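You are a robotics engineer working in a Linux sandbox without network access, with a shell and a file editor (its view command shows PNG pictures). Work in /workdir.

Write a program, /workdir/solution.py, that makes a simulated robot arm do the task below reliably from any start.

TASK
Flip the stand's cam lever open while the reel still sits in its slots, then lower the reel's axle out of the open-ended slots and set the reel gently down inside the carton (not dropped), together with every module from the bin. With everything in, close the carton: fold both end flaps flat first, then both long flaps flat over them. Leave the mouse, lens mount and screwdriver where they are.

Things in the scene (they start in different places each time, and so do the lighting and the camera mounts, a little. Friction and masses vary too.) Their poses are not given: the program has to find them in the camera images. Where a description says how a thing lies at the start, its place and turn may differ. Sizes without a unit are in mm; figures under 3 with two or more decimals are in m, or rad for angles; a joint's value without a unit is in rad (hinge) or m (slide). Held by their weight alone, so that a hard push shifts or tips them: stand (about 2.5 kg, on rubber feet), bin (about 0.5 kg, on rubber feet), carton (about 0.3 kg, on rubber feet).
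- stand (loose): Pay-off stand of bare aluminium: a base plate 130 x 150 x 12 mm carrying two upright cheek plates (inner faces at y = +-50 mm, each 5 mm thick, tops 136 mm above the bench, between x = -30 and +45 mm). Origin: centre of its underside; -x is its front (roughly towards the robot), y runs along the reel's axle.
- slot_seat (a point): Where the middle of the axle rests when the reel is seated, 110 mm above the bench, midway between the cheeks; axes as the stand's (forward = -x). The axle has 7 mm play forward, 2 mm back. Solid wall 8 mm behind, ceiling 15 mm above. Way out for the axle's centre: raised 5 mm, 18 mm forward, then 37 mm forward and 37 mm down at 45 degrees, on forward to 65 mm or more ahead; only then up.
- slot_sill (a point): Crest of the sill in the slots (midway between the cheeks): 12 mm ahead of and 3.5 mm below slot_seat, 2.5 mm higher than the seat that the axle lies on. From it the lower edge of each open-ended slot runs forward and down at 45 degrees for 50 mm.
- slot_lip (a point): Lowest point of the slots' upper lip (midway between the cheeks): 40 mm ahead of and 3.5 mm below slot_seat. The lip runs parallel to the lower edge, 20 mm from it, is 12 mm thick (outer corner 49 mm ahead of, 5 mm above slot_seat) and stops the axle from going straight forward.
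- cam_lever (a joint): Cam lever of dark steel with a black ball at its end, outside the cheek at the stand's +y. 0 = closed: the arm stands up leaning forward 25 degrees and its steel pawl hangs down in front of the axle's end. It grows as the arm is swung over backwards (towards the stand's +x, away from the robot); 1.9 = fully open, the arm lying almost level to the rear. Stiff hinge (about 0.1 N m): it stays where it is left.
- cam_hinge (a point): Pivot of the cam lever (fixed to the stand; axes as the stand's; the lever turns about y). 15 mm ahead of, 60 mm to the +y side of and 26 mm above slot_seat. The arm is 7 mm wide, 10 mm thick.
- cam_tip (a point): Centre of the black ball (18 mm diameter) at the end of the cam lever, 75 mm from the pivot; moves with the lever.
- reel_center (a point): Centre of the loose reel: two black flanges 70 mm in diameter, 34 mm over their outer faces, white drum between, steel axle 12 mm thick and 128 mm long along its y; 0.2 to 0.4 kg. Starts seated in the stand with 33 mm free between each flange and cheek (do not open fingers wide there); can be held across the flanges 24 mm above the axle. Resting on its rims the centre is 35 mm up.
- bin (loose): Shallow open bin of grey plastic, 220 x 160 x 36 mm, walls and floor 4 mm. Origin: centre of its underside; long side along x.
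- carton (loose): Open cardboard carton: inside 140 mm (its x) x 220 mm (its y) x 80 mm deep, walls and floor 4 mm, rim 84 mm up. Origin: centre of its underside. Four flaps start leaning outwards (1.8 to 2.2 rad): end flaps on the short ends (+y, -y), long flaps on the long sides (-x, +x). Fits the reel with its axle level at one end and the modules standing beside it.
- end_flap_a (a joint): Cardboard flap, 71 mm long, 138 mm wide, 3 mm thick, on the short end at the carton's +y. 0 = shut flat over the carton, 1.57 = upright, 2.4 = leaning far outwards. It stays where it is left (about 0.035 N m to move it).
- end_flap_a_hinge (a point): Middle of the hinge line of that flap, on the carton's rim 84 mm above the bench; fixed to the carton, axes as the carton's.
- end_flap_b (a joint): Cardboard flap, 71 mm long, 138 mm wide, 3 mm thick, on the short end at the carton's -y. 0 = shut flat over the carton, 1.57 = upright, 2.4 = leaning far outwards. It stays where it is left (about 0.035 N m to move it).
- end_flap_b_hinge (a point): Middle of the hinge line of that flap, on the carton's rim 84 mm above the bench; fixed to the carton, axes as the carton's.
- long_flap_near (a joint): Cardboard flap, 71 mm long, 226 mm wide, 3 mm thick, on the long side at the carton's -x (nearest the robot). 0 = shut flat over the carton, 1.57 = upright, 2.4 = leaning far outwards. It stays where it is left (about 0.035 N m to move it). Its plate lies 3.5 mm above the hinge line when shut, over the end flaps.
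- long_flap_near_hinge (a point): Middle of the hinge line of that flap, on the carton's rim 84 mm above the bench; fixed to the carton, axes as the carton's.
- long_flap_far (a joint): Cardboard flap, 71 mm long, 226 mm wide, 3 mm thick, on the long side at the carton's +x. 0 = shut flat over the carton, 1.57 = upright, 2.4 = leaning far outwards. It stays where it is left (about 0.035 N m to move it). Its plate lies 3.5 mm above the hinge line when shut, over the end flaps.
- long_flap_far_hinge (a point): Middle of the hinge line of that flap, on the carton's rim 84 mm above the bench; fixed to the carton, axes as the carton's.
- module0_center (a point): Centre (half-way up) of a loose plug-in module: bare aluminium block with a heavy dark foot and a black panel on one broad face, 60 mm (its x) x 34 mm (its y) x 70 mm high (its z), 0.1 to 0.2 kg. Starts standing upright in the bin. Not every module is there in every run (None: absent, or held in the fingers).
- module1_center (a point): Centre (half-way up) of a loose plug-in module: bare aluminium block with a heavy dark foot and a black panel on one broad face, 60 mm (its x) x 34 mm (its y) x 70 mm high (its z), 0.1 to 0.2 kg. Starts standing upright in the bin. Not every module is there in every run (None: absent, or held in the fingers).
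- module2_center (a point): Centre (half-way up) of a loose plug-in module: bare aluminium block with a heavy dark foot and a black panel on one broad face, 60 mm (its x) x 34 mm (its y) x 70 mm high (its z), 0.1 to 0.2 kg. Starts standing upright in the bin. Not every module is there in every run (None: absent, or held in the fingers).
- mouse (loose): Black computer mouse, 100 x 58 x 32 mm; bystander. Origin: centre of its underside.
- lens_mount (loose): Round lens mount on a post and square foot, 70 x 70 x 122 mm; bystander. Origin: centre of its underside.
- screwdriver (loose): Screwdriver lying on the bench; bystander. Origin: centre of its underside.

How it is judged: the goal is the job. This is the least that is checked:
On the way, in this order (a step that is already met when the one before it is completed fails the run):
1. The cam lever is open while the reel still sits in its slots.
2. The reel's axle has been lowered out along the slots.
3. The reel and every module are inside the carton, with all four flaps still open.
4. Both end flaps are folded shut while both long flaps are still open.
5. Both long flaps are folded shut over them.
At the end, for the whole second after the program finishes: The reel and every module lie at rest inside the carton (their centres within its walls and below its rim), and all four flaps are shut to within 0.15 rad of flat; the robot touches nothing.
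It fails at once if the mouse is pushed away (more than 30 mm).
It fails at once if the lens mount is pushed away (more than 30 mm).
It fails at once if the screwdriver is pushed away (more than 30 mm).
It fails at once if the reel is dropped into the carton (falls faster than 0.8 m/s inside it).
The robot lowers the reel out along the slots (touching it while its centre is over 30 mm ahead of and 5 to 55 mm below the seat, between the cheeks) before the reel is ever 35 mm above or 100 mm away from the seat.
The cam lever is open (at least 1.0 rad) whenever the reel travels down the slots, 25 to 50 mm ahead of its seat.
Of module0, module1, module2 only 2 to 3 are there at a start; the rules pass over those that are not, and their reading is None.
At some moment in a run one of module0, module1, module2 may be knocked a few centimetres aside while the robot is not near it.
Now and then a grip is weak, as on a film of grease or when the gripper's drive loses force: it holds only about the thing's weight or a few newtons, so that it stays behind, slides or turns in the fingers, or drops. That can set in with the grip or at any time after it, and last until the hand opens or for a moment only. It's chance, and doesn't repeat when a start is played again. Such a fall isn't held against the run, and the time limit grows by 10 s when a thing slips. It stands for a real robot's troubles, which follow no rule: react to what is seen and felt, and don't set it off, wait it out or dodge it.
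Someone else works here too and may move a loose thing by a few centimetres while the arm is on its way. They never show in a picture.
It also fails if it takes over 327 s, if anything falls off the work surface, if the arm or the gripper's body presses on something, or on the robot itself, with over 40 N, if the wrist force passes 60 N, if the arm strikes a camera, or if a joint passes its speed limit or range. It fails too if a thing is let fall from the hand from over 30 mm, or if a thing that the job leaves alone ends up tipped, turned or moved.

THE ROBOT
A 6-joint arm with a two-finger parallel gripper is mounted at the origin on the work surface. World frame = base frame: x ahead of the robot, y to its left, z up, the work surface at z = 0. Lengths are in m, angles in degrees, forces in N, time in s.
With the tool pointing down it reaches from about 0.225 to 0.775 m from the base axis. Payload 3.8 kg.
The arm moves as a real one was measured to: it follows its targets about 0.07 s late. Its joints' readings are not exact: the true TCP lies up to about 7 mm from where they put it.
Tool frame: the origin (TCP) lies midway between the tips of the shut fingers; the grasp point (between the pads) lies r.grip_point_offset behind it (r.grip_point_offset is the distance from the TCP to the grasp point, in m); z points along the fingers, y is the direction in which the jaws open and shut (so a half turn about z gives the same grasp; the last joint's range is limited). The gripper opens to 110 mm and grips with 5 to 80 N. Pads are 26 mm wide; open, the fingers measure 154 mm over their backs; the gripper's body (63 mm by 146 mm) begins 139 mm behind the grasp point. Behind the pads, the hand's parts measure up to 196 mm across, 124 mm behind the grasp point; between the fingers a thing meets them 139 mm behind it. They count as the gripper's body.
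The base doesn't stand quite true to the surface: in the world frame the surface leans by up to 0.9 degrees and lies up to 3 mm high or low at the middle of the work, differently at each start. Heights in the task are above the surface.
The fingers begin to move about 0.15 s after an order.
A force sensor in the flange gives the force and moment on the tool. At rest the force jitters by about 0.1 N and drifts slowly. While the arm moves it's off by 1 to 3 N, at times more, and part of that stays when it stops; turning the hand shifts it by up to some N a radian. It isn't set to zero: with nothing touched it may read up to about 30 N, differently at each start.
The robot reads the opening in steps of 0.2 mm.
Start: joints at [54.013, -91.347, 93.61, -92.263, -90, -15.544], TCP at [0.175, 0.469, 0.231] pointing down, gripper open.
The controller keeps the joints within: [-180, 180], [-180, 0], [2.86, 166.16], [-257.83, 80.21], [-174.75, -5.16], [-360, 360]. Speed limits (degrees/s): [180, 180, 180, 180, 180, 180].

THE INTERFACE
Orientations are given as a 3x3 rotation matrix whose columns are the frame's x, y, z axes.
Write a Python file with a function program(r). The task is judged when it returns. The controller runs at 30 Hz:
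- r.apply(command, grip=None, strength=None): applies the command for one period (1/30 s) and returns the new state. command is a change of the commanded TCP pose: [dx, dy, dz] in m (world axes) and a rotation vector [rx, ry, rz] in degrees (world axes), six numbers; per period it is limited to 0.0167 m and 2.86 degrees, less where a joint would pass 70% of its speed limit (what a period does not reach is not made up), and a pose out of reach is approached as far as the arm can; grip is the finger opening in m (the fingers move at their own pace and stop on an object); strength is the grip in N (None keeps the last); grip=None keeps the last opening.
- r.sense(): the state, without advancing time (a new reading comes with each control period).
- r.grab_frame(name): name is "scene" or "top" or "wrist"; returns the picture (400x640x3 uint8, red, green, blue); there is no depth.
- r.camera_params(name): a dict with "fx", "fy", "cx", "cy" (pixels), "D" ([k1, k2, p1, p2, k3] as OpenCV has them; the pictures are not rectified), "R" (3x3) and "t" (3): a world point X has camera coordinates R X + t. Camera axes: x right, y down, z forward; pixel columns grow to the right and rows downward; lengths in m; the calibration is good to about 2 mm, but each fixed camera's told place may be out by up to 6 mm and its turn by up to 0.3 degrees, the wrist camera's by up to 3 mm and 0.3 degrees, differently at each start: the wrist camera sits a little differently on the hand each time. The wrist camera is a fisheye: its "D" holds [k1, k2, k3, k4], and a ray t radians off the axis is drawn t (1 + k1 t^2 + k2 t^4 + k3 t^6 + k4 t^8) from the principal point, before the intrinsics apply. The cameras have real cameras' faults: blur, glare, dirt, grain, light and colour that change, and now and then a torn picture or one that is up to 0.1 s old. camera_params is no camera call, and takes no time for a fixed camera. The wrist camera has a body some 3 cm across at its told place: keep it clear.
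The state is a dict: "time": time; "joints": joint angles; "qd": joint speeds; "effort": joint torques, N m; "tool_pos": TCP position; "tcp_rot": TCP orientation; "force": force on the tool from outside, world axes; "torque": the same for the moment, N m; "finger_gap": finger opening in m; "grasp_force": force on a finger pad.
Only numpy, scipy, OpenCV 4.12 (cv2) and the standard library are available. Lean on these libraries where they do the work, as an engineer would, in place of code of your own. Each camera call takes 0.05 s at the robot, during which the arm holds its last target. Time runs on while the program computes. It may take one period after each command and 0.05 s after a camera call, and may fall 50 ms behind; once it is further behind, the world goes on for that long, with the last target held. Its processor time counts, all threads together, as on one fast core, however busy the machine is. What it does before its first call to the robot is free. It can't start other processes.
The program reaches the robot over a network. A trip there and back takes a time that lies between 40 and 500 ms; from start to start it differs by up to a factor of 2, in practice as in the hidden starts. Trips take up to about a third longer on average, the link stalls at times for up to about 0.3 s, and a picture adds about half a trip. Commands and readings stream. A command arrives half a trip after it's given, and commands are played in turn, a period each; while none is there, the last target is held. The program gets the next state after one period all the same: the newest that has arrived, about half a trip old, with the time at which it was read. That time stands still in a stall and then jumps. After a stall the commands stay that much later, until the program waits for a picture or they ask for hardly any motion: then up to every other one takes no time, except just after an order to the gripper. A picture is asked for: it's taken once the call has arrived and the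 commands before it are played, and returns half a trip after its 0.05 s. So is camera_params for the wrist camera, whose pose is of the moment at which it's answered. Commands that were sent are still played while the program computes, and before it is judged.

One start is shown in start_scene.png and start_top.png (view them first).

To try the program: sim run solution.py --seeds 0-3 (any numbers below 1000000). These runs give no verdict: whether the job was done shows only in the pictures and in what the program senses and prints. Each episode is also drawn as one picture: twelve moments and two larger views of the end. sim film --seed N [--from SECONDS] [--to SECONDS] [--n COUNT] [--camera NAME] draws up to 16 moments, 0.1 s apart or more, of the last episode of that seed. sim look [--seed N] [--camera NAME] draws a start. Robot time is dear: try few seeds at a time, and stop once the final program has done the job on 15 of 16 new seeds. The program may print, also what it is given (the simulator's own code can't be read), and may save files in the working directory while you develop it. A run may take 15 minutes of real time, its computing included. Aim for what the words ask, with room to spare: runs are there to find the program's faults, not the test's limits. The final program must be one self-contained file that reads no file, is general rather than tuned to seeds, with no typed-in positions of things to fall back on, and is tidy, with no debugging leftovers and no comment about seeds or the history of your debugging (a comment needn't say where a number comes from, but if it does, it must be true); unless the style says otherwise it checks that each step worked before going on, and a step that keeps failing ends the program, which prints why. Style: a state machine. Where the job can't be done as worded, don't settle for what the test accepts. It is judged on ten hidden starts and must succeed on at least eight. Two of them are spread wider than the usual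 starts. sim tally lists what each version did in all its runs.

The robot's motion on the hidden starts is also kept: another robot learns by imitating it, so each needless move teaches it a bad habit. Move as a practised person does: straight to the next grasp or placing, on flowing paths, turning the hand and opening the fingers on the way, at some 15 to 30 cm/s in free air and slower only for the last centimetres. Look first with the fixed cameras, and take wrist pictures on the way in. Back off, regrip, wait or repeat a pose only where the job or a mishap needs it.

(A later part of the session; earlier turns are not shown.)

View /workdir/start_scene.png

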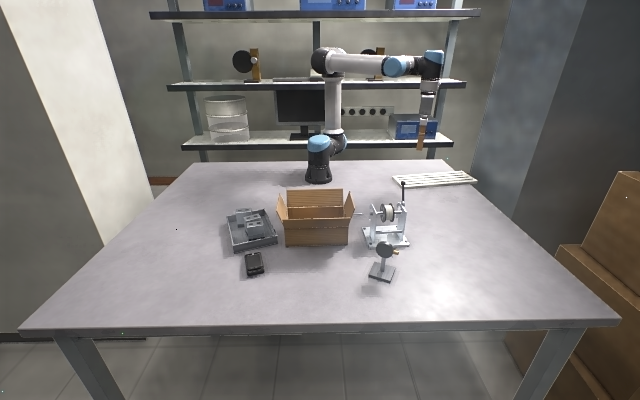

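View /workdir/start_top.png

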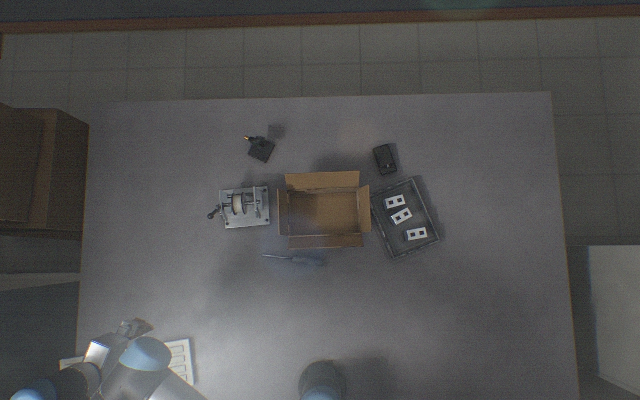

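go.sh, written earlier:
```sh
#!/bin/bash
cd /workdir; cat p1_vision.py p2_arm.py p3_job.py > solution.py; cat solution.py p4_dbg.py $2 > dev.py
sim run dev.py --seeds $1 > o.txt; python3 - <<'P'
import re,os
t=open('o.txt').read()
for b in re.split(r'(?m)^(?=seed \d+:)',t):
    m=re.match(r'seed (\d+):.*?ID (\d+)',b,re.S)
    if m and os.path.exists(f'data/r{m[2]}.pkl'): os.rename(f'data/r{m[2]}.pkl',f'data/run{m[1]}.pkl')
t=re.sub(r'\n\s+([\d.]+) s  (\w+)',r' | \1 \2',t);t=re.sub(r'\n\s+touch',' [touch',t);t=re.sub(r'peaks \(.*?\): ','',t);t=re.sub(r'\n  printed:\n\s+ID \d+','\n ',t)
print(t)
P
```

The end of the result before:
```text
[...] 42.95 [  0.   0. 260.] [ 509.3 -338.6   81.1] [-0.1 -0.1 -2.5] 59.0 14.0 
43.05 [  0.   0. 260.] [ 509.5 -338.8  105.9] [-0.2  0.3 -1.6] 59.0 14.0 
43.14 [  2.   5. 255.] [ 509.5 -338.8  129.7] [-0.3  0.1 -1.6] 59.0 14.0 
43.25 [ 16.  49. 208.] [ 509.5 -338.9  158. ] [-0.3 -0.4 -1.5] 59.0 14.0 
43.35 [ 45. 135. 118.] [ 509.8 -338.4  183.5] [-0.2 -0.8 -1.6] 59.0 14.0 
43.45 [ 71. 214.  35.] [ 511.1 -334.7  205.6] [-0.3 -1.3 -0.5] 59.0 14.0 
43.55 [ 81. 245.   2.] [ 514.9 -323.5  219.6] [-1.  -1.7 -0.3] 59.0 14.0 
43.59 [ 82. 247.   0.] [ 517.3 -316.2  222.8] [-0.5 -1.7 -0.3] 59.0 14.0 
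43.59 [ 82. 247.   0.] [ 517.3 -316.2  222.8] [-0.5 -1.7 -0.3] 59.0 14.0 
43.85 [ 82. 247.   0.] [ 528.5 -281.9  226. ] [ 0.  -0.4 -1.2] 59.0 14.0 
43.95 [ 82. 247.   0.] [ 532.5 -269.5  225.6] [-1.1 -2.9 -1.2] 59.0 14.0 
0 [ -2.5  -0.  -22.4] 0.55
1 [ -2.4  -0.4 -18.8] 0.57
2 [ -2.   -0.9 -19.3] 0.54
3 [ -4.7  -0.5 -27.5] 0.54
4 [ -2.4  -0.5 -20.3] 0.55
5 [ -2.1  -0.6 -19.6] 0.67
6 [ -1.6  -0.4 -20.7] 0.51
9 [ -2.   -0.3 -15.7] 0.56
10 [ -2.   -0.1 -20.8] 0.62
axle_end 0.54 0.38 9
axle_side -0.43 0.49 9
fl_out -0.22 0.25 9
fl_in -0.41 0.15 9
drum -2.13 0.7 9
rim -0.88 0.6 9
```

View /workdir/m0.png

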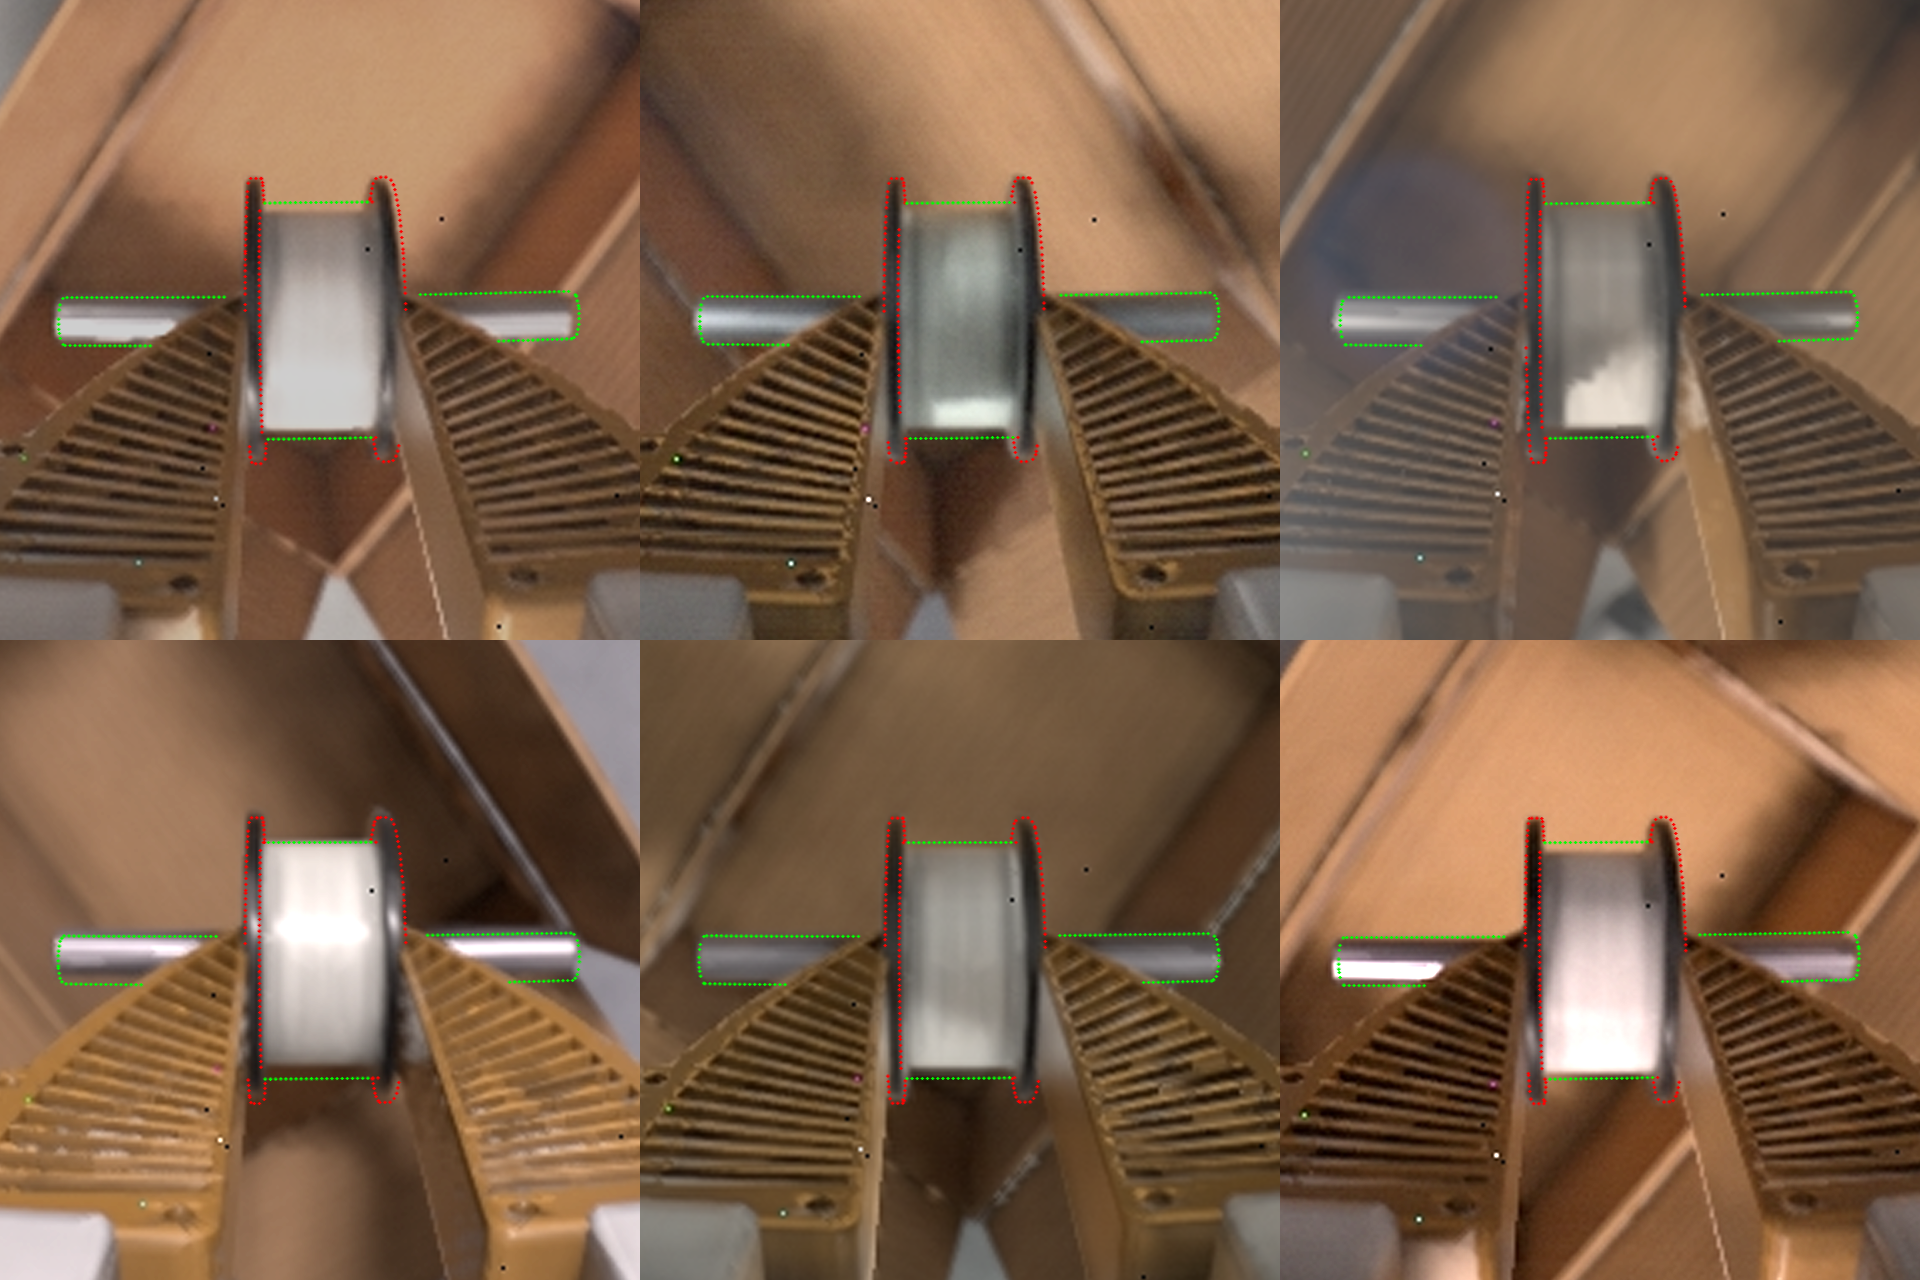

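```bash
cd /workdir && cat go.sh && cat p1_vision.py
```

```bash
cd /workdir && cat p2_arm.py
```

```bash
cd /workdir && sed -n 1,400p p3_job.py
```

```bash
cd /workdir && sed -n '401,$p' p3_job.py; cat p4_dbg.py p5_drop.py ed.py t7.py t9.py
```

```text
#!/bin/bash
cd /workdir; cat p1_vision.py p2_arm.py p3_job.py > solution.py; cat solution.py p4_dbg.py $2 > dev.py
sim run dev.py --seeds $1 > o.txt; python3 - <<'P'
import re,os
t=open('o.txt').read()
for b in re.split(r'(?m)^(?=seed \d+:)',t):
    m=re.match(r'seed (\d+):.*?ID (\d+)',b,re.S)
    if m and os.path.exists(f'data/r{m[2]}.pkl'): os.rename(f'data/r{m[2]}.pkl',f'data/run{m[1]}.pkl')
t=re.sub(r'\n\s+([\d.]+) s  (\w+)',r' | \1 \2',t);t=re.sub(r'\n\s+touch',' [',t);t=re.sub(r'peaks \(.*?\): ','',t);t=re.sub(r'\n  printed:\n\s+ID \d+','\n ',t)
print(t)
P
"""Unload the reel from its stand, pack it with the modules in the carton and close the carton.

Things are found by fitting solid models to the edges in the pictures: first in the fixed
cameras, then in a wrist picture on the way in. The job itself is the state machine in Job.
Lengths are in m and angles in rad, except that model geometry is written in mm.
"""
import copy
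import itertools
from collections import Counter, deque

import cv2
import numpy as np
from scipy.interpolate import interp1d
from scipy.ndimage import convolve1d
from scipy.optimize import linear_sum_assignment
from scipy.spatial import ConvexHull
from scipy.spatial.distance import cdist
from scipy.spatial.transform import Rotation

cv2.setNumThreads(1)
np.ones(30_000_000, np.uint8)       # freeing one large block lets the allocator reuse memory for pictures

MM = 1e-3
DEG = np.pi / 180
UP = np.array([0.0, 0.0, 1.0])


# ---------------------------------------------------------------- geometry

def frame(position=(0, 0, 0), rotation=np.eye(3)):
    result = np.eye(4)
    result[:3, :3], result[:3, 3] = rotation, position
    return result


def turn(vector):
    return cv2.Rodrigues(np.asarray(vector, float))[0]


def pose_frame(q):
    """Frame of a pose [x, y, z, yaw, pitch, roll, joint angles...]."""
    return frame(q[:3], turn([0, 0, q[3]]) @ turn([0, q[4], 0]) @ turn([q[5], 0, 0]))


def moved(transform, points):
    return np.asarray(points) @ transform[:3, :3].T + transform[:3, 3]


def unit(vectors):
    return vectors / (np.linalg.norm(vectors, axis=-1, keepdims=True) + 1e-12)


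def wrap(angle, period=2 * np.pi):
    return (angle + period / 2) % period - period / 2


# ---------------------------------------------------------------- solid models

PLAIN, DARK, BROWN = range(3)


class Solid:
    """A convex part with a tone, on link 0 (the body) or on the link of a joint."""

    def __init__(self, vertices, tone=PLAIN, link=0):
        self.vertices, self.tone, self.link = np.asarray(vertices, float) * MM, tone, link
        hull = ConvexHull(self.vertices)
        normals = hull.equations[:, :3]
        self.planes = np.unique(hull.equations.round(7), axis=0)
        self.edges = np.array([[*self.vertices[np.delete(hull.simplices[i], k)], normals[i], normals[j]]
                               for i, row in enumerate(hull.neighbors) for k, j in enumerate(row)
                               if i < j and normals[i] @ normals[j] < 0.9999])


def box(xs, ys, zs, tone=PLAIN, link=0):
    return Solid(list(itertools.product(xs, ys, zs)), tone, link)


def slab(outline, ys, tone=PLAIN, link=0):
    """A prism along y with the given (x, z) outline."""
    return Solid([(x, y, z) for x, z in outline for y in ys], tone, link)


def circle(radius, centre=(0, 0), sides=20):
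    angles = (np.arange(sides) + 0.5) * 2 * np.pi / sides
    return np.c_[np.cos(angles), np.sin(angles)] * radius + centre


def ball(radius, centre, tone, link):
    k = np.arange(60) + 0.5
    polar, around = np.arccos(1 - k / 30), k * np.pi * (3 - np.sqrt(5))
    points = np.c_[np.sin(polar) * np.cos(around), np.sin(polar) * np.sin(around), np.cos(polar)]
    return Solid(points * radius * 1.03 + centre, tone, link)


class Model:
    """Solids, and hinges given as (frame at zero angle, axis). `spread` is a pose's usual play."""

    def __init__(self, solids, spread, hinges=()):
        self.solids, self.hinges, self.spread = solids, hinges, np.array(spread)
        counts = [len(s.edges) for s in solids]
        self.edges = np.concatenate([s.edges for s in solids])
        self.edge_link = np.repeat([s.link for s in solids], counts)
        self.edge_tone = np.repeat([s.tone for s in solids], counts)

    def links(self, q):
        body = pose_frame(q)
        return np.array([body] + [body @ rest @ frame(rotation=turn(np.multiply(axis, angle)))
                                  for (rest, axis), angle in zip(self.hinges, q[6:])])

    def planes(self, q):
        """World planes of each solid, with its tone."""
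        inverse = np.linalg.inv(self.links(q))
        return [(s.planes @ inverse[s.link], s.tone) for s in self.solids]

    def corners(self, q):
        links = self.links(q)
        return np.concatenate([moved(links[s.link], s.vertices) for s in self.solids])

    def ridges(self, q):
        """World points along the edges that something coming from above would meet."""
        links = self.links(q)[self.edge_link]
        upper = (self.edges[:, 2:] @ links[:, 2, :3, None]).max((1, 2)) > 0.3
        a, b = (moved_each(links[upper], self.edges[upper, end]) for end in (0, 1))
        counts = np.ceil(np.linalg.norm(b - a, axis=1) / (8 * MM)).astype(int) + 1
        points = np.concatenate([np.linspace(*edge) for edge in zip(a, b, counts)])
        return points[np.unique(points.round(3), axis=0, return_index=True)[1]]


def reel_solids(height):
    centre = (0, height)
    return [slab(circle(35, centre), (14, 17), DARK), slab(circle(35, centre), (-17, -14), DARK),
            slab(circle(29, centre), (-14, 14)), slab(circle(6, centre, 10), (-64, 64))]


def stand_solids():
    solids = [box((-65, 65), (-75, 75), (0, 12)), slab(circle(5, (35, 40), 8), (-50, 50)),
              slab(circle(11, sides=12), (-6, 3.5), PLAIN, 1), box((-5, 5), (-3.5, 3.5), (10, 68), DARK, 1),
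              ball(9, (0, 0, 75), DARK, 1)]
    for side in (-1, 1):
        ys = (50 * side, 55 * side)
        solids += [box((-12, 45), ys, (12, 136)), box((-30, -12), ys, (125, 136)),
                   slab([(-12, 106.5), (-47, 71), (-39, 62.5), (-3.5, 98)], ys),
                   slab([(-40, 106.5), (-49, 115), (-29, 135), (-21, 125)], ys)]
        solids += [Solid([(x, y, z) for x, y in circle(4.5, (front, 65 * side), 10) for z in (12, 14)], DARK)
                   for front in (-52, 52)]
    return solids


def module_solids():
    """The block as it looks (bevels take a little off), its dark foot and its two sockets."""
    return [box((-29.6, 29.6), (-16.4, 16.4), (-27, 35)), box((-30, 30), (-17, 17), (-35, -27), DARK),
            *(box((7.4 * side, 20.7 * side), (-5.6, 5.6), (35, 35.3), DARK) for side in (-1, 1))]


def tray_solids(half_x, half_y, height, tone):
    solids = [box((4 - half_x, half_x - 4), (4 - half_y, half_y - 4), (0, 4), tone)]
    for s in (-1, 1):
        solids += [box((s * (half_x - 4), s * half_x), (-half_y, half_y), (0, height), tone),
                   box((4 - half_x, half_x - 4), (s * (half_y - 4), s * half_y), (0, height), tone)]
    return solids


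FINGER_BACK, FINGER_THICKNESS, PAD_HALF_WIDTH = [0, 30, 62, 80, 120], [1.5, 13.5, 26, 32, 38], 13


def hand_model(gap):
    """Wedge fingers, their carriages and the body, in the hand frame: at the TCP, z up, jaws along y."""
    inner = gap / MM / 2
    solids = [box((-33, 33), (-100, 100), (156, 190))]
    for side in (-1, 1):
        solids += [Solid([(x, side * (inner + y), z) for z, thickness in zip(FINGER_BACK, FINGER_THICKNESS)
                          for y in (0, thickness) for x in (-PAD_HALF_WIDTH, PAD_HALF_WIDTH)], BROWN),
                   box((-17, 17), (side * (inner + 9), side * (inner + 46)), (118, 156))]
    return Model(solids, [0.003, 0.003, 0.0003, 1e-4, 1e-4, 1e-4])


LEVEL = [0.5 * DEG] * 2
SEAT = np.array([0, 0, 110]) * MM
LEVER_PIVOT = np.array([-15, 62, 136]) * MM     # in the plane of the arm and its ball
LEVER_LENGTH, LEVER_LEAN = 75 * MM, 25 * DEG
LEVER_HINGE = [(frame(LEVER_PIVOT, turn([0, -LEVER_LEAN, 0])), (0, 1, 0))]
STAND_SPREAD = [0.02, 0.02, 0.005, 0.2, *LEVEL, 0.2]
STAND = Model(stand_solids(), STAND_SPREAD, LEVER_HINGE)
LOADED_STAND = Model(stand_solids() + reel_solids(110), STAND_SPREAD, LEVER_HINGE)
REEL = Model(reel_solids(0), [0.02, 0.02, 0.004, 0.2, 1e-4, 2 * DEG])
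MODULE = Model(module_solids(), [0.02, 0.02, 0.004, 0.2, *LEVEL])
PANEL_UP_MODULE = Model(module_solids() + [box((-27, 27), (16.4, 17), (-27, 30), DARK)], MODULE.spread)
MODULE_SIZE = np.array([60, 34, 70]) * MM
BIN = Model(tray_solids(110, 80, 36, PLAIN), [0.02, 0.02, 0.004, 0.2, *LEVEL])

# A flap's frame has x along its hinge and y towards its tip; the end flaps come first.
RIM, FLOOR, FLAP_LENGTH = 84 * MM, 4 * MM, 71 * MM
FLAP_FRAMES = [frame((x * MM, y * MM, RIM), turn([0, 0, yaw * DEG]))
               for x, y, yaw in [(0, 112, 180), (0, -112, 0), (-72, 0, -90), (72, 0, 90)]]
FLAP_HALF_WIDTH = [69, 69, 113, 113]
FLAP_PLANE = [0, 0, 3.5, 3.5]
CARTON = Model(tray_solids(74, 114, 84, BROWN)
               + [box((-w, w), (0, 71), (z - 1.5, z + 1.5), BROWN, k + 1)
                  for k, (w, z) in enumerate(zip(FLAP_HALF_WIDTH, FLAP_PLANE))],
               [0.02, 0.02, 0.005, 0.2, *LEVEL] + [0.2] * 4, [(f, (1, 0, 0)) for f in FLAP_FRAMES])


# ---------------------------------------------------------------- vision

class View:
    """A calibrated picture, reduced to its brightness and brownness gradients."""

    def __init__(self, picture, params, pose=None, cover=()):
        self.K = np.array([[params["fx"], 0, params["cx"]], [0, params["fy"], params["cy"]], [0, 0, 1]])
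        self.D = np.asarray(params["D"], float)
        self.from_world = frame(params["t"], params["R"]) if pose is None else np.linalg.inv(pose)
        self.eye = np.linalg.inv(self.from_world)[:3, 3]
        self.cover = list(cover)
        self.limits = np.array(picture.shape[1::-1]) - 4
        rgb = picture.astype(np.float32)
        self.grey = grey = cv2.cvtColor(rgb, cv2.COLOR_RGB2GRAY)
        soft = cv2.GaussianBlur(rgb, (0, 0), 1.0)
        red, _, blue = cv2.split(soft / np.median(soft[100:300:4, 160:480:4], (0, 1)))
        self.brownness = (red - blue) / (red + blue + 0.2)
        gradients = []
        for channel, least in ((cv2.GaussianBlur(grey, (0, 0), 0.7), 0.02 * grey.mean()), (red - blue, 0.02)):
            gx, gy = cv2.Sobel(channel, -1, 1, 0, scale=1 / 8), cv2.Sobel(channel, -1, 0, 1, scale=1 / 8)
            noise = max(2.5 * np.median(np.hypot(gx[::4, ::4], gy[::4, ::4])), least)
            gradients += [gx / np.float32(noise), gy / np.float32(noise)]
        self.gradients = cv2.merge(gradients)
        self.blurred = {}

    def from_hand(self, hand):
        """The same picture, for poses given relative to the hand."""
        view, to_world = copy.copy(self), pose_frame(hand)
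        view.from_world = self.from_world @ to_world
        view.eye = moved(np.linalg.inv(to_world), self.eye)
        view.cover = [(planes @ to_world, tone) for planes, tone in self.cover]
        return view

    def project(self, points):
        local = moved(self.from_world, points)
        if len(self.D) == 4:
            rays = local[:, None, :2] / np.maximum(local[:, None, 2:], 1e-3)
            return cv2.fisheye.distortPoints(rays, self.K, self.D)[:, 0]
        return cv2.projectPoints(local, np.zeros(3), np.zeros(3), self.K, self.D)[0][:, 0]

    def pixel_size(self, point):
        return np.linalg.norm(point - self.eye) / self.K[0, 0]

    def directions(self, blur):
        """Contrast-free edge directions: signed in brightness, signed in brownness, and unsigned."""
        if blur not in self.blurred:
            gx, gy, bx, by = cv2.split(self.gradients)
            g, b = np.sqrt(gx * gx + gy * gy + 2), np.sqrt(bx * bx + by * by + 2)
            gx, gy = gx / g, gy / g
            fields = [(gx * gx - gy * gy, 2 * gx * gy), (gx, gy), (bx / b, by / b)]
            self.blurred[blur] = [cv2.GaussianBlur(cv2.merge(f), (0, 0), blur) for f in fields]
        return self.blurred[blur]


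def sample(image, pixels):
    return cv2.remap(image, np.asarray(pixels, np.float32), None, cv2.INTER_LINEAR)


def first_hits(eye, targets, solids):
    """For the rays from the eye through the targets: how far the first solid is, and its tone."""
    planes = np.concatenate([p for p, _ in solids])
    starts = np.cumsum([0] + [len(p) for p, _ in solids[:-1]])
    slope = (planes[:, :3] @ unit(targets - eye).T).astype(np.float32) + np.float32(1e-12)
    reach = -(planes @ np.r_[eye, 1]).astype(np.float32)[:, None] / slope
    enter = np.maximum.reduceat(np.where(slope < 0, reach, np.float32(0)), starts)
    leave = np.minimum.reduceat(np.where(slope > 0, reach, np.float32(9)), starts)
    enter[enter >= leave] = np.inf
    distance = enter.min(0)
    tones = np.array([tone for _, tone in solids])[enter.argmin(0)]
    return distance, np.where(np.isfinite(distance), tones, PLAIN)


class Outline:
    """Points on the edges of a model that a view can see, with the contrast to expect at each."""

    def __init__(self, view, model, q, others=(), spacing=3.0, link=None):
        self.view, self.model = view, model
        links = model.links(q)
        eye = moved_each(np.linalg.inv(links)[model.edge_link], view.eye)
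        a, b, n1, n2 = model.edges.transpose(1, 0, 2)
        front1, front2 = ((eye - a) * n1).sum(1) > 0, ((eye - a) * n2).sum(1) > 0
        drawn = (front1 != front2) | (front1 & front2 & ((n1 * n2).sum(1) < 0.5))
        if link is not None:
            drawn &= model.edge_link == link
        sight = unit(a - eye)
        across = np.cross(b - a, sight)
        length = np.linalg.norm(across, axis=1) * drawn
        ends = np.cumsum(length)
        steps = np.arange(0.1 * MM, ends[-1], spacing * view.pixel_size(q[:3]))
        edge = np.searchsorted(ends, steps)
        local = b[edge] + (a - b)[edge] * ((ends[edge] - steps) / length[edge])[:, None]
        outward = unit(across * np.sign((across * (n1 + n2)).sum(1))[:, None])[edge]
        link, tone = model.edge_link[edge], model.edge_tone[edge]

        points = moved_each(links[link], local)
        beside = moved_each(links[link], local + 0.3 * MM * outward)
        distance, background = first_hits(view.eye, beside, model.planes(q) + list(others) + view.cover)
        depth = np.linalg.norm(points - view.eye, axis=1)
        pixels = view.project(points)
        seen = (distance > depth - 1.5 * MM) & (pixels > 3).all(1) & (pixels < view.limits).all(1)
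        seen &= (tone != DARK) | (background != DARK)
        tangent = unit(view.project(moved_each(links[link], local + MM * unit(b - a)[edge])) - pixels)
        normals = tangent[:, ::-1] * (1, -1)
        normals *= np.sign(((view.project(beside) - pixels) * normals).sum(1))[:, None]

        # The normal is made to point the way brightness (kind DARK) or brownness (kind BROWN) rises.
        kind = np.select([tone == background, (tone == DARK) | (background == DARK)], [PLAIN, DARK], BROWN)
        normals[((kind == DARK) & (background == DARK)) | ((kind == BROWN) & (tone == BROWN))] *= -1
        self.local, self.link, self.kind, self.normals = local[seen], link[seen], kind[seen], normals[seen]
        self.pixels, self.points = pixels[seen], points[seen]

    def __len__(self):
        return len(self.local)

    def project(self, links):
        return self.view.project(moved_each(links[self.link], self.local))

    def agreement(self, pixels, blur):
        """Per point and per trial (pixels is points x trials x 2): is the expected edge there? -1 to 1."""
        result = np.zeros(pixels.shape[:2], np.float32)
        nx, ny = self.normals.T
        for kind, field in enumerate(self.view.directions(blur)):
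            mine = self.kind == kind
            if mine.any():
                wanted = np.c_[nx * nx - ny * ny, 2 * nx * ny] if kind == PLAIN else self.normals
                found = sample(field, pixels[mine])
                result[mine] = (found @ wanted[mine, :, None].astype(np.float32))[..., 0]
        return result

    def score(self):
        return float(self.agreement(self.pixels[:, None], 0.5).mean()) if len(self) > 8 else 0.0

    def offsets(self, reach):
        """Distance in pixels along each normal to the likeliest edge, and the trust to put in it."""
        steps = np.arange(-2 * reach - 1, 2 * reach + 1.1, 0.5)
        found = sample(self.view.gradients, self.pixels[:, None] + self.normals[:, None] * steps[:, None])
        found = np.where((self.kind == BROWN)[:, None, None], found[..., 2:], found[..., :2])
        rise = (found @ self.normals[:, :, None])[..., 0]
        rise = np.where((self.kind == PLAIN)[:, None], np.abs(rise), np.maximum(rise, 0))
        before, here, after = rise[:, :-2], rise[:, 1:-1], rise[:, 2:]
        trust = here ** 2 / ((found[:, 1:-1] ** 2).sum(2) + 2) * ((here > before) & (here >= after))
        best = np.arange(len(self)), (trust * np.sqrt(here) * np.exp(-0.5 * (steps[1:-1] / reach) ** 2)).argmax(1)
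        fraction = 0.25 * (before - after)[best] / np.minimum((before - 2 * here + after)[best], -1e-6)
        return steps[1:-1][best[1]] + fraction.clip(-0.25, 0.25), trust[best]


def moved_each(transforms, points):
    return (transforms[:, :3, :3] @ np.asarray(points)[..., None])[..., 0] + transforms[:, :3, 3]


def refine(views, model, start, others=(), reaches=(2.5, 1.5, 1.0), spread=None, prior=None):
    """Pull a nearly right pose onto the edges by robust least squares. Returns the pose and its score."""
    q = np.array(start, float)
    prior = np.array(start if prior is None else prior, float)
    spread = model.spread if spread is None else np.asarray(spread)
    for reach in reaches:
        nudged = [model.links(q + 1e-5 * step) for step in np.eye(len(q))]
        rows = []
        for view in views:
            outline = Outline(view, model, q, others)
            if len(outline) > 8:
                slopes = [((outline.project(links) - outline.pixels) * outline.normals).sum(1) / 1e-5
                          for links in nudged]
                offsets, trust = outline.offsets(reach)
                trust[outline.kind == PLAIN] *= 0.1 if reach > 2 and model is CARTON else 0.5
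                rows.append(np.column_stack([*slopes, offsets, trust]))
        if not rows:
            return q, 0.0
        rows = np.concatenate(rows)
        slopes, offsets, trust = rows[:, :-2], rows[:, -2], rows[:, -1]
        step = np.zeros(len(q))
        for scale in reach * np.array([1.5, 1, 0.7, 0.5, 0.5]):
            weighted = slopes.T * (0.5 * trust / (1 + ((offsets - slopes @ step) / scale) ** 2))
            step = np.linalg.solve(weighted @ slopes + np.diag(spread ** -2.0),
                                   weighted @ offsets + (prior - q) / spread ** 2)
        q += step
    return q, float(np.mean([Outline(view, model, q, others).score() for view in views]))


def turned(q, degrees, index=3):
    """Copies of a pose with one of its angles changed by each of the amounts."""
    poses = np.tile(np.asarray(q, float), (len(degrees), 1))
    poses[:, index] += np.asarray(degrees) * DEG
    return poses


def search(view, model, guesses, half, others=(), axes=(0, 1)):
    """Slide each guessed pose up to `half` along two axes. Returns each one's best (pose, score), best first."""
    wrist = len(view.D) == 4
    stride = (3.0 if wrist else 1.5) * view.pixel_size(guesses[0][:3])
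    line = np.arange(-np.ceil(half / stride), np.ceil(half / stride) + 1) * stride
    shifts = np.stack(np.meshgrid(line, line), -1).reshape(-1, 2).astype(np.float32)
    found = []
    for q in np.array(guesses, float):
        outline, score = Outline(view, model, q, others, 5.0 if wrist else 3.0), 0.0
        if len(outline) > 12:
            slopes = np.stack([view.project(outline.points + MM * np.eye(3)[axis]) - outline.pixels for axis in axes], 1)
            pixels = outline.pixels[:, None].astype(np.float32) + shifts @ (slopes / MM).astype(np.float32)
            scores = outline.agreement(pixels, 1.6 if wrist else 0.7).sum(0) / (len(outline) + 10)
            q[list(axes)] += shifts[scores.argmax()]
            score = float(scores.max())
        found.append((q, score))
    return sorted(found, key=lambda f: -f[1])


def track(view, model, q, others=(), half=50 * MM, least=0.25, turns=(-12, -6, 0, 6, 12)):
    """Find a thing again near where it was; None if it is not to be seen there."""
    guess = search(view, model, turned(q, turns), half, others)[0][0]
    if np.linalg.norm(guess[:2] - q[:2]) > 20 * MM:
        guess = search(view, model, turned(guess, (-8, -4, 0, 4, 8)), 12 * MM, others)[0][0]
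    prior = guess.copy()
    prior[4:6] *= np.abs(prior[4:6]) > 4 * DEG
    fit, score = refine([view], model, guess, others, reaches=(4, 2.5, 1.5, 1), prior=prior)
    return fit if score > least else None


def scan_joint(views, model, q, joint, low, high, others=()):
    """The pose with one joint set to the angle between low and high that the views support best."""
    stretches = np.array_split(np.arange(low, high, 0.025), np.ceil((high - low) / 0.3))
    trials, scores = [], []
    for angles in stretches:
        poses = np.tile(q, (len(angles), 1))
        poses[:, 6 + joint] = angles
        score = -0.2 * np.minimum(np.abs(angles - q[6 + joint]), 0.4)
        for view in views:
            outline = Outline(view, model, poses[len(poses) // 2], others, 2.0, link=joint + 1)
            if len(outline):
                pixels = np.stack([outline.project(model.links(pose)) for pose in poses], 1)
                weights = np.where(outline.kind == PLAIN, 0.5, 1.0)
                score += weights @ outline.agreement(pixels, 1.3) / (weights.sum() + 25)
        trials += list(poses)
        scores += list(score)
    return trials[np.argmax(scores)]


class Plan:
    """A view redrawn from straight above, true for things at one height. Columns run along x."""

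    def __init__(self, view, low, high, height, cell=2.5 * MM):
        self.low, self.cell = np.asarray(low, float), cell
        to_plane = np.array([[cell, 0, low[0]], [0, cell, low[1]], [0, 0, height], [0, 0, 1]])
        size = tuple(int(n) for n in np.subtract(high, low) / cell)
        rectify = cv2.fisheye.initUndistortRectifyMap if len(view.D) == 4 else cv2.initUndistortRectifyMap
        self.maps = rectify(view.K, view.D, np.linalg.inv(view.from_world[:3] @ to_plane), np.eye(3), size, cv2.CV_32FC1)

    def of(self, image):
        return cv2.remap(image, *self.maps, cv2.INTER_LINEAR, borderMode=cv2.BORDER_REPLICATE)

    def peaks(self, values, count, apart):
        """The highest points of a map as (place, value, pixel), at least `apart` from each other."""
        values, found = values.copy(), []
        for _ in range(count):
            _, value, _, pixel = cv2.minMaxLoc(values)
            found.append((self.low + self.cell * np.array(pixel), value, pixel[::-1]))
            cv2.circle(values, pixel, int(apart / self.cell), -np.inf, -1)
        return found

    def spots(self, image, size, count):
        """Where an image is highest on average over a patch of the given size."""
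        means = cv2.GaussianBlur(cv2.blur(self.of(image), (int(size / self.cell) | 1,) * 2), (0, 0), 5)
        return [place for place, _, _ in self.peaks(means, count, 0.6 * size)]

    def match(self, image, pattern, count, apart):
        """Correlate with a pattern (x, y in mm -> shade, NaN outside) at all turns: (place, yaw, score)."""
        picture = self.of(image)
        picture -= picture.mean()
        half = int(34 * MM / self.cell)
        fine = (np.arange(4 * (2 * half + 1)) - 4 * half - 1.5) * self.cell / 4 / MM
        x, y = np.meshgrid(fine, fine)
        yaws, scores = np.arange(0, 180, 12) * DEG, []
        for yaw in yaws:
            shade = pattern(x * np.cos(yaw) + y * np.sin(yaw), y * np.cos(yaw) - x * np.sin(yaw))
            mask, shade = (cv2.resize(a.astype(np.float32), (2 * half + 1,) * 2, interpolation=cv2.INTER_AREA)
                           for a in (np.isfinite(shade), np.nan_to_num(shade)))
            shade -= mask * shade.sum() / mask.sum()
            mask /= mask.sum()
            variance = cv2.filter2D(picture ** 2, -1, mask) - cv2.filter2D(picture, -1, mask) ** 2
            strength = np.sqrt((shade ** 2 / np.maximum(mask, 1e-9)).sum())
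            scores.append(cv2.filter2D(picture, -1, shade / strength) / np.sqrt(np.maximum(variance, 0) + 16))
        scores = np.array(scores)
        return [(place, yaws[scores[:, row, column].argmax()], value)
                for place, value, (row, column) in self.peaks(scores.max(0), count, apart)]


def module_top(x, y):
    """A standing module from above: a bright face with two dark sockets."""
    socket = (np.abs(np.abs(x) - 14) < 7) & (np.abs(y) < 6)
    return np.where((np.abs(x) < 29) & (np.abs(y) < 15), 1.0 - socket, np.nan)


def standing_modules(view, centre, half, bench, others):
    """Poses of the modules that stand within `half` of a place, on a floor just above the bench."""
    plan = Plan(view, centre[:2] - half, centre[:2] + half, bench + FLOOR + MODULE_SIZE[2])
    found = []
    for place, yaw, likeness in plan.match(view.grey, module_top, 4, 30 * MM):
        if likeness > 0.62:
            q, score = refine([view], MODULE, [*place, bench + FLOOR + MODULE_SIZE[2] / 2, yaw, 0, 0], others,
                              reaches=(3, 1.5, 1) if len(view.D) == 4 else (1,))
            if likeness + 0.5 * score > 0.92:
                found.append(q)
    return found


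# The ways a fallen thing comes to rest: (model, pitch, roll, span of distinct yaws), in degrees.
REEL_RESTS = [(REEL, 0, 0, 180), (REEL, 0, 32, 360)]
MODULE_RESTS = [(MODULE, 0, 0, 180), (PANEL_UP_MODULE, 0, 90, 360), (MODULE, 0, -90, 360),
                (MODULE, 90, 0, 360), (MODULE, 0, 180, 180)]


def find_fallen(view, rests, centre, floor, others, is_taken):
    """Search round a place for a thing in any of its rests. Returns (score, model, pose) or None."""
    found = []
    for model, pitch, roll, span in rests:
        q = np.array([0, 0, 0, 0, pitch * DEG, roll * DEG])
        q[2] = floor - model.corners(q)[:, 2].min()
        guesses = []
        for tile in itertools.product((-60 * MM, 60 * MM), repeat=2):
            q[:2] = centre[:2] + tile
            guesses += search(view, model, turned(q, np.arange(0, span, 12)), 62 * MM)[:3]
        guesses = sorted((g for g in guesses if not is_taken(g[0])), key=lambda g: -g[1])
        for guess, _ in guesses[:4]:
            guess = search(view, model, turned(guess, (-8, -4, 0, 4, 8)), 12 * MM, others)[0][0]
            spread = np.r_[model.spread[:2], 0.008, 0.2, np.where(model.spread[4:] > 1e-3, 0.1, 1e-4)]
            fit, score = refine([view], model, guess, others, reaches=(4, 3, 2, 1.5, 1), spread=spread)
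            points = len(Outline(view, model, fit, others))
            if not is_taken(fit):
                found.append((score * points / (points + 15), model, fit))
    return max(found, key=lambda f: f[0], default=None)
```

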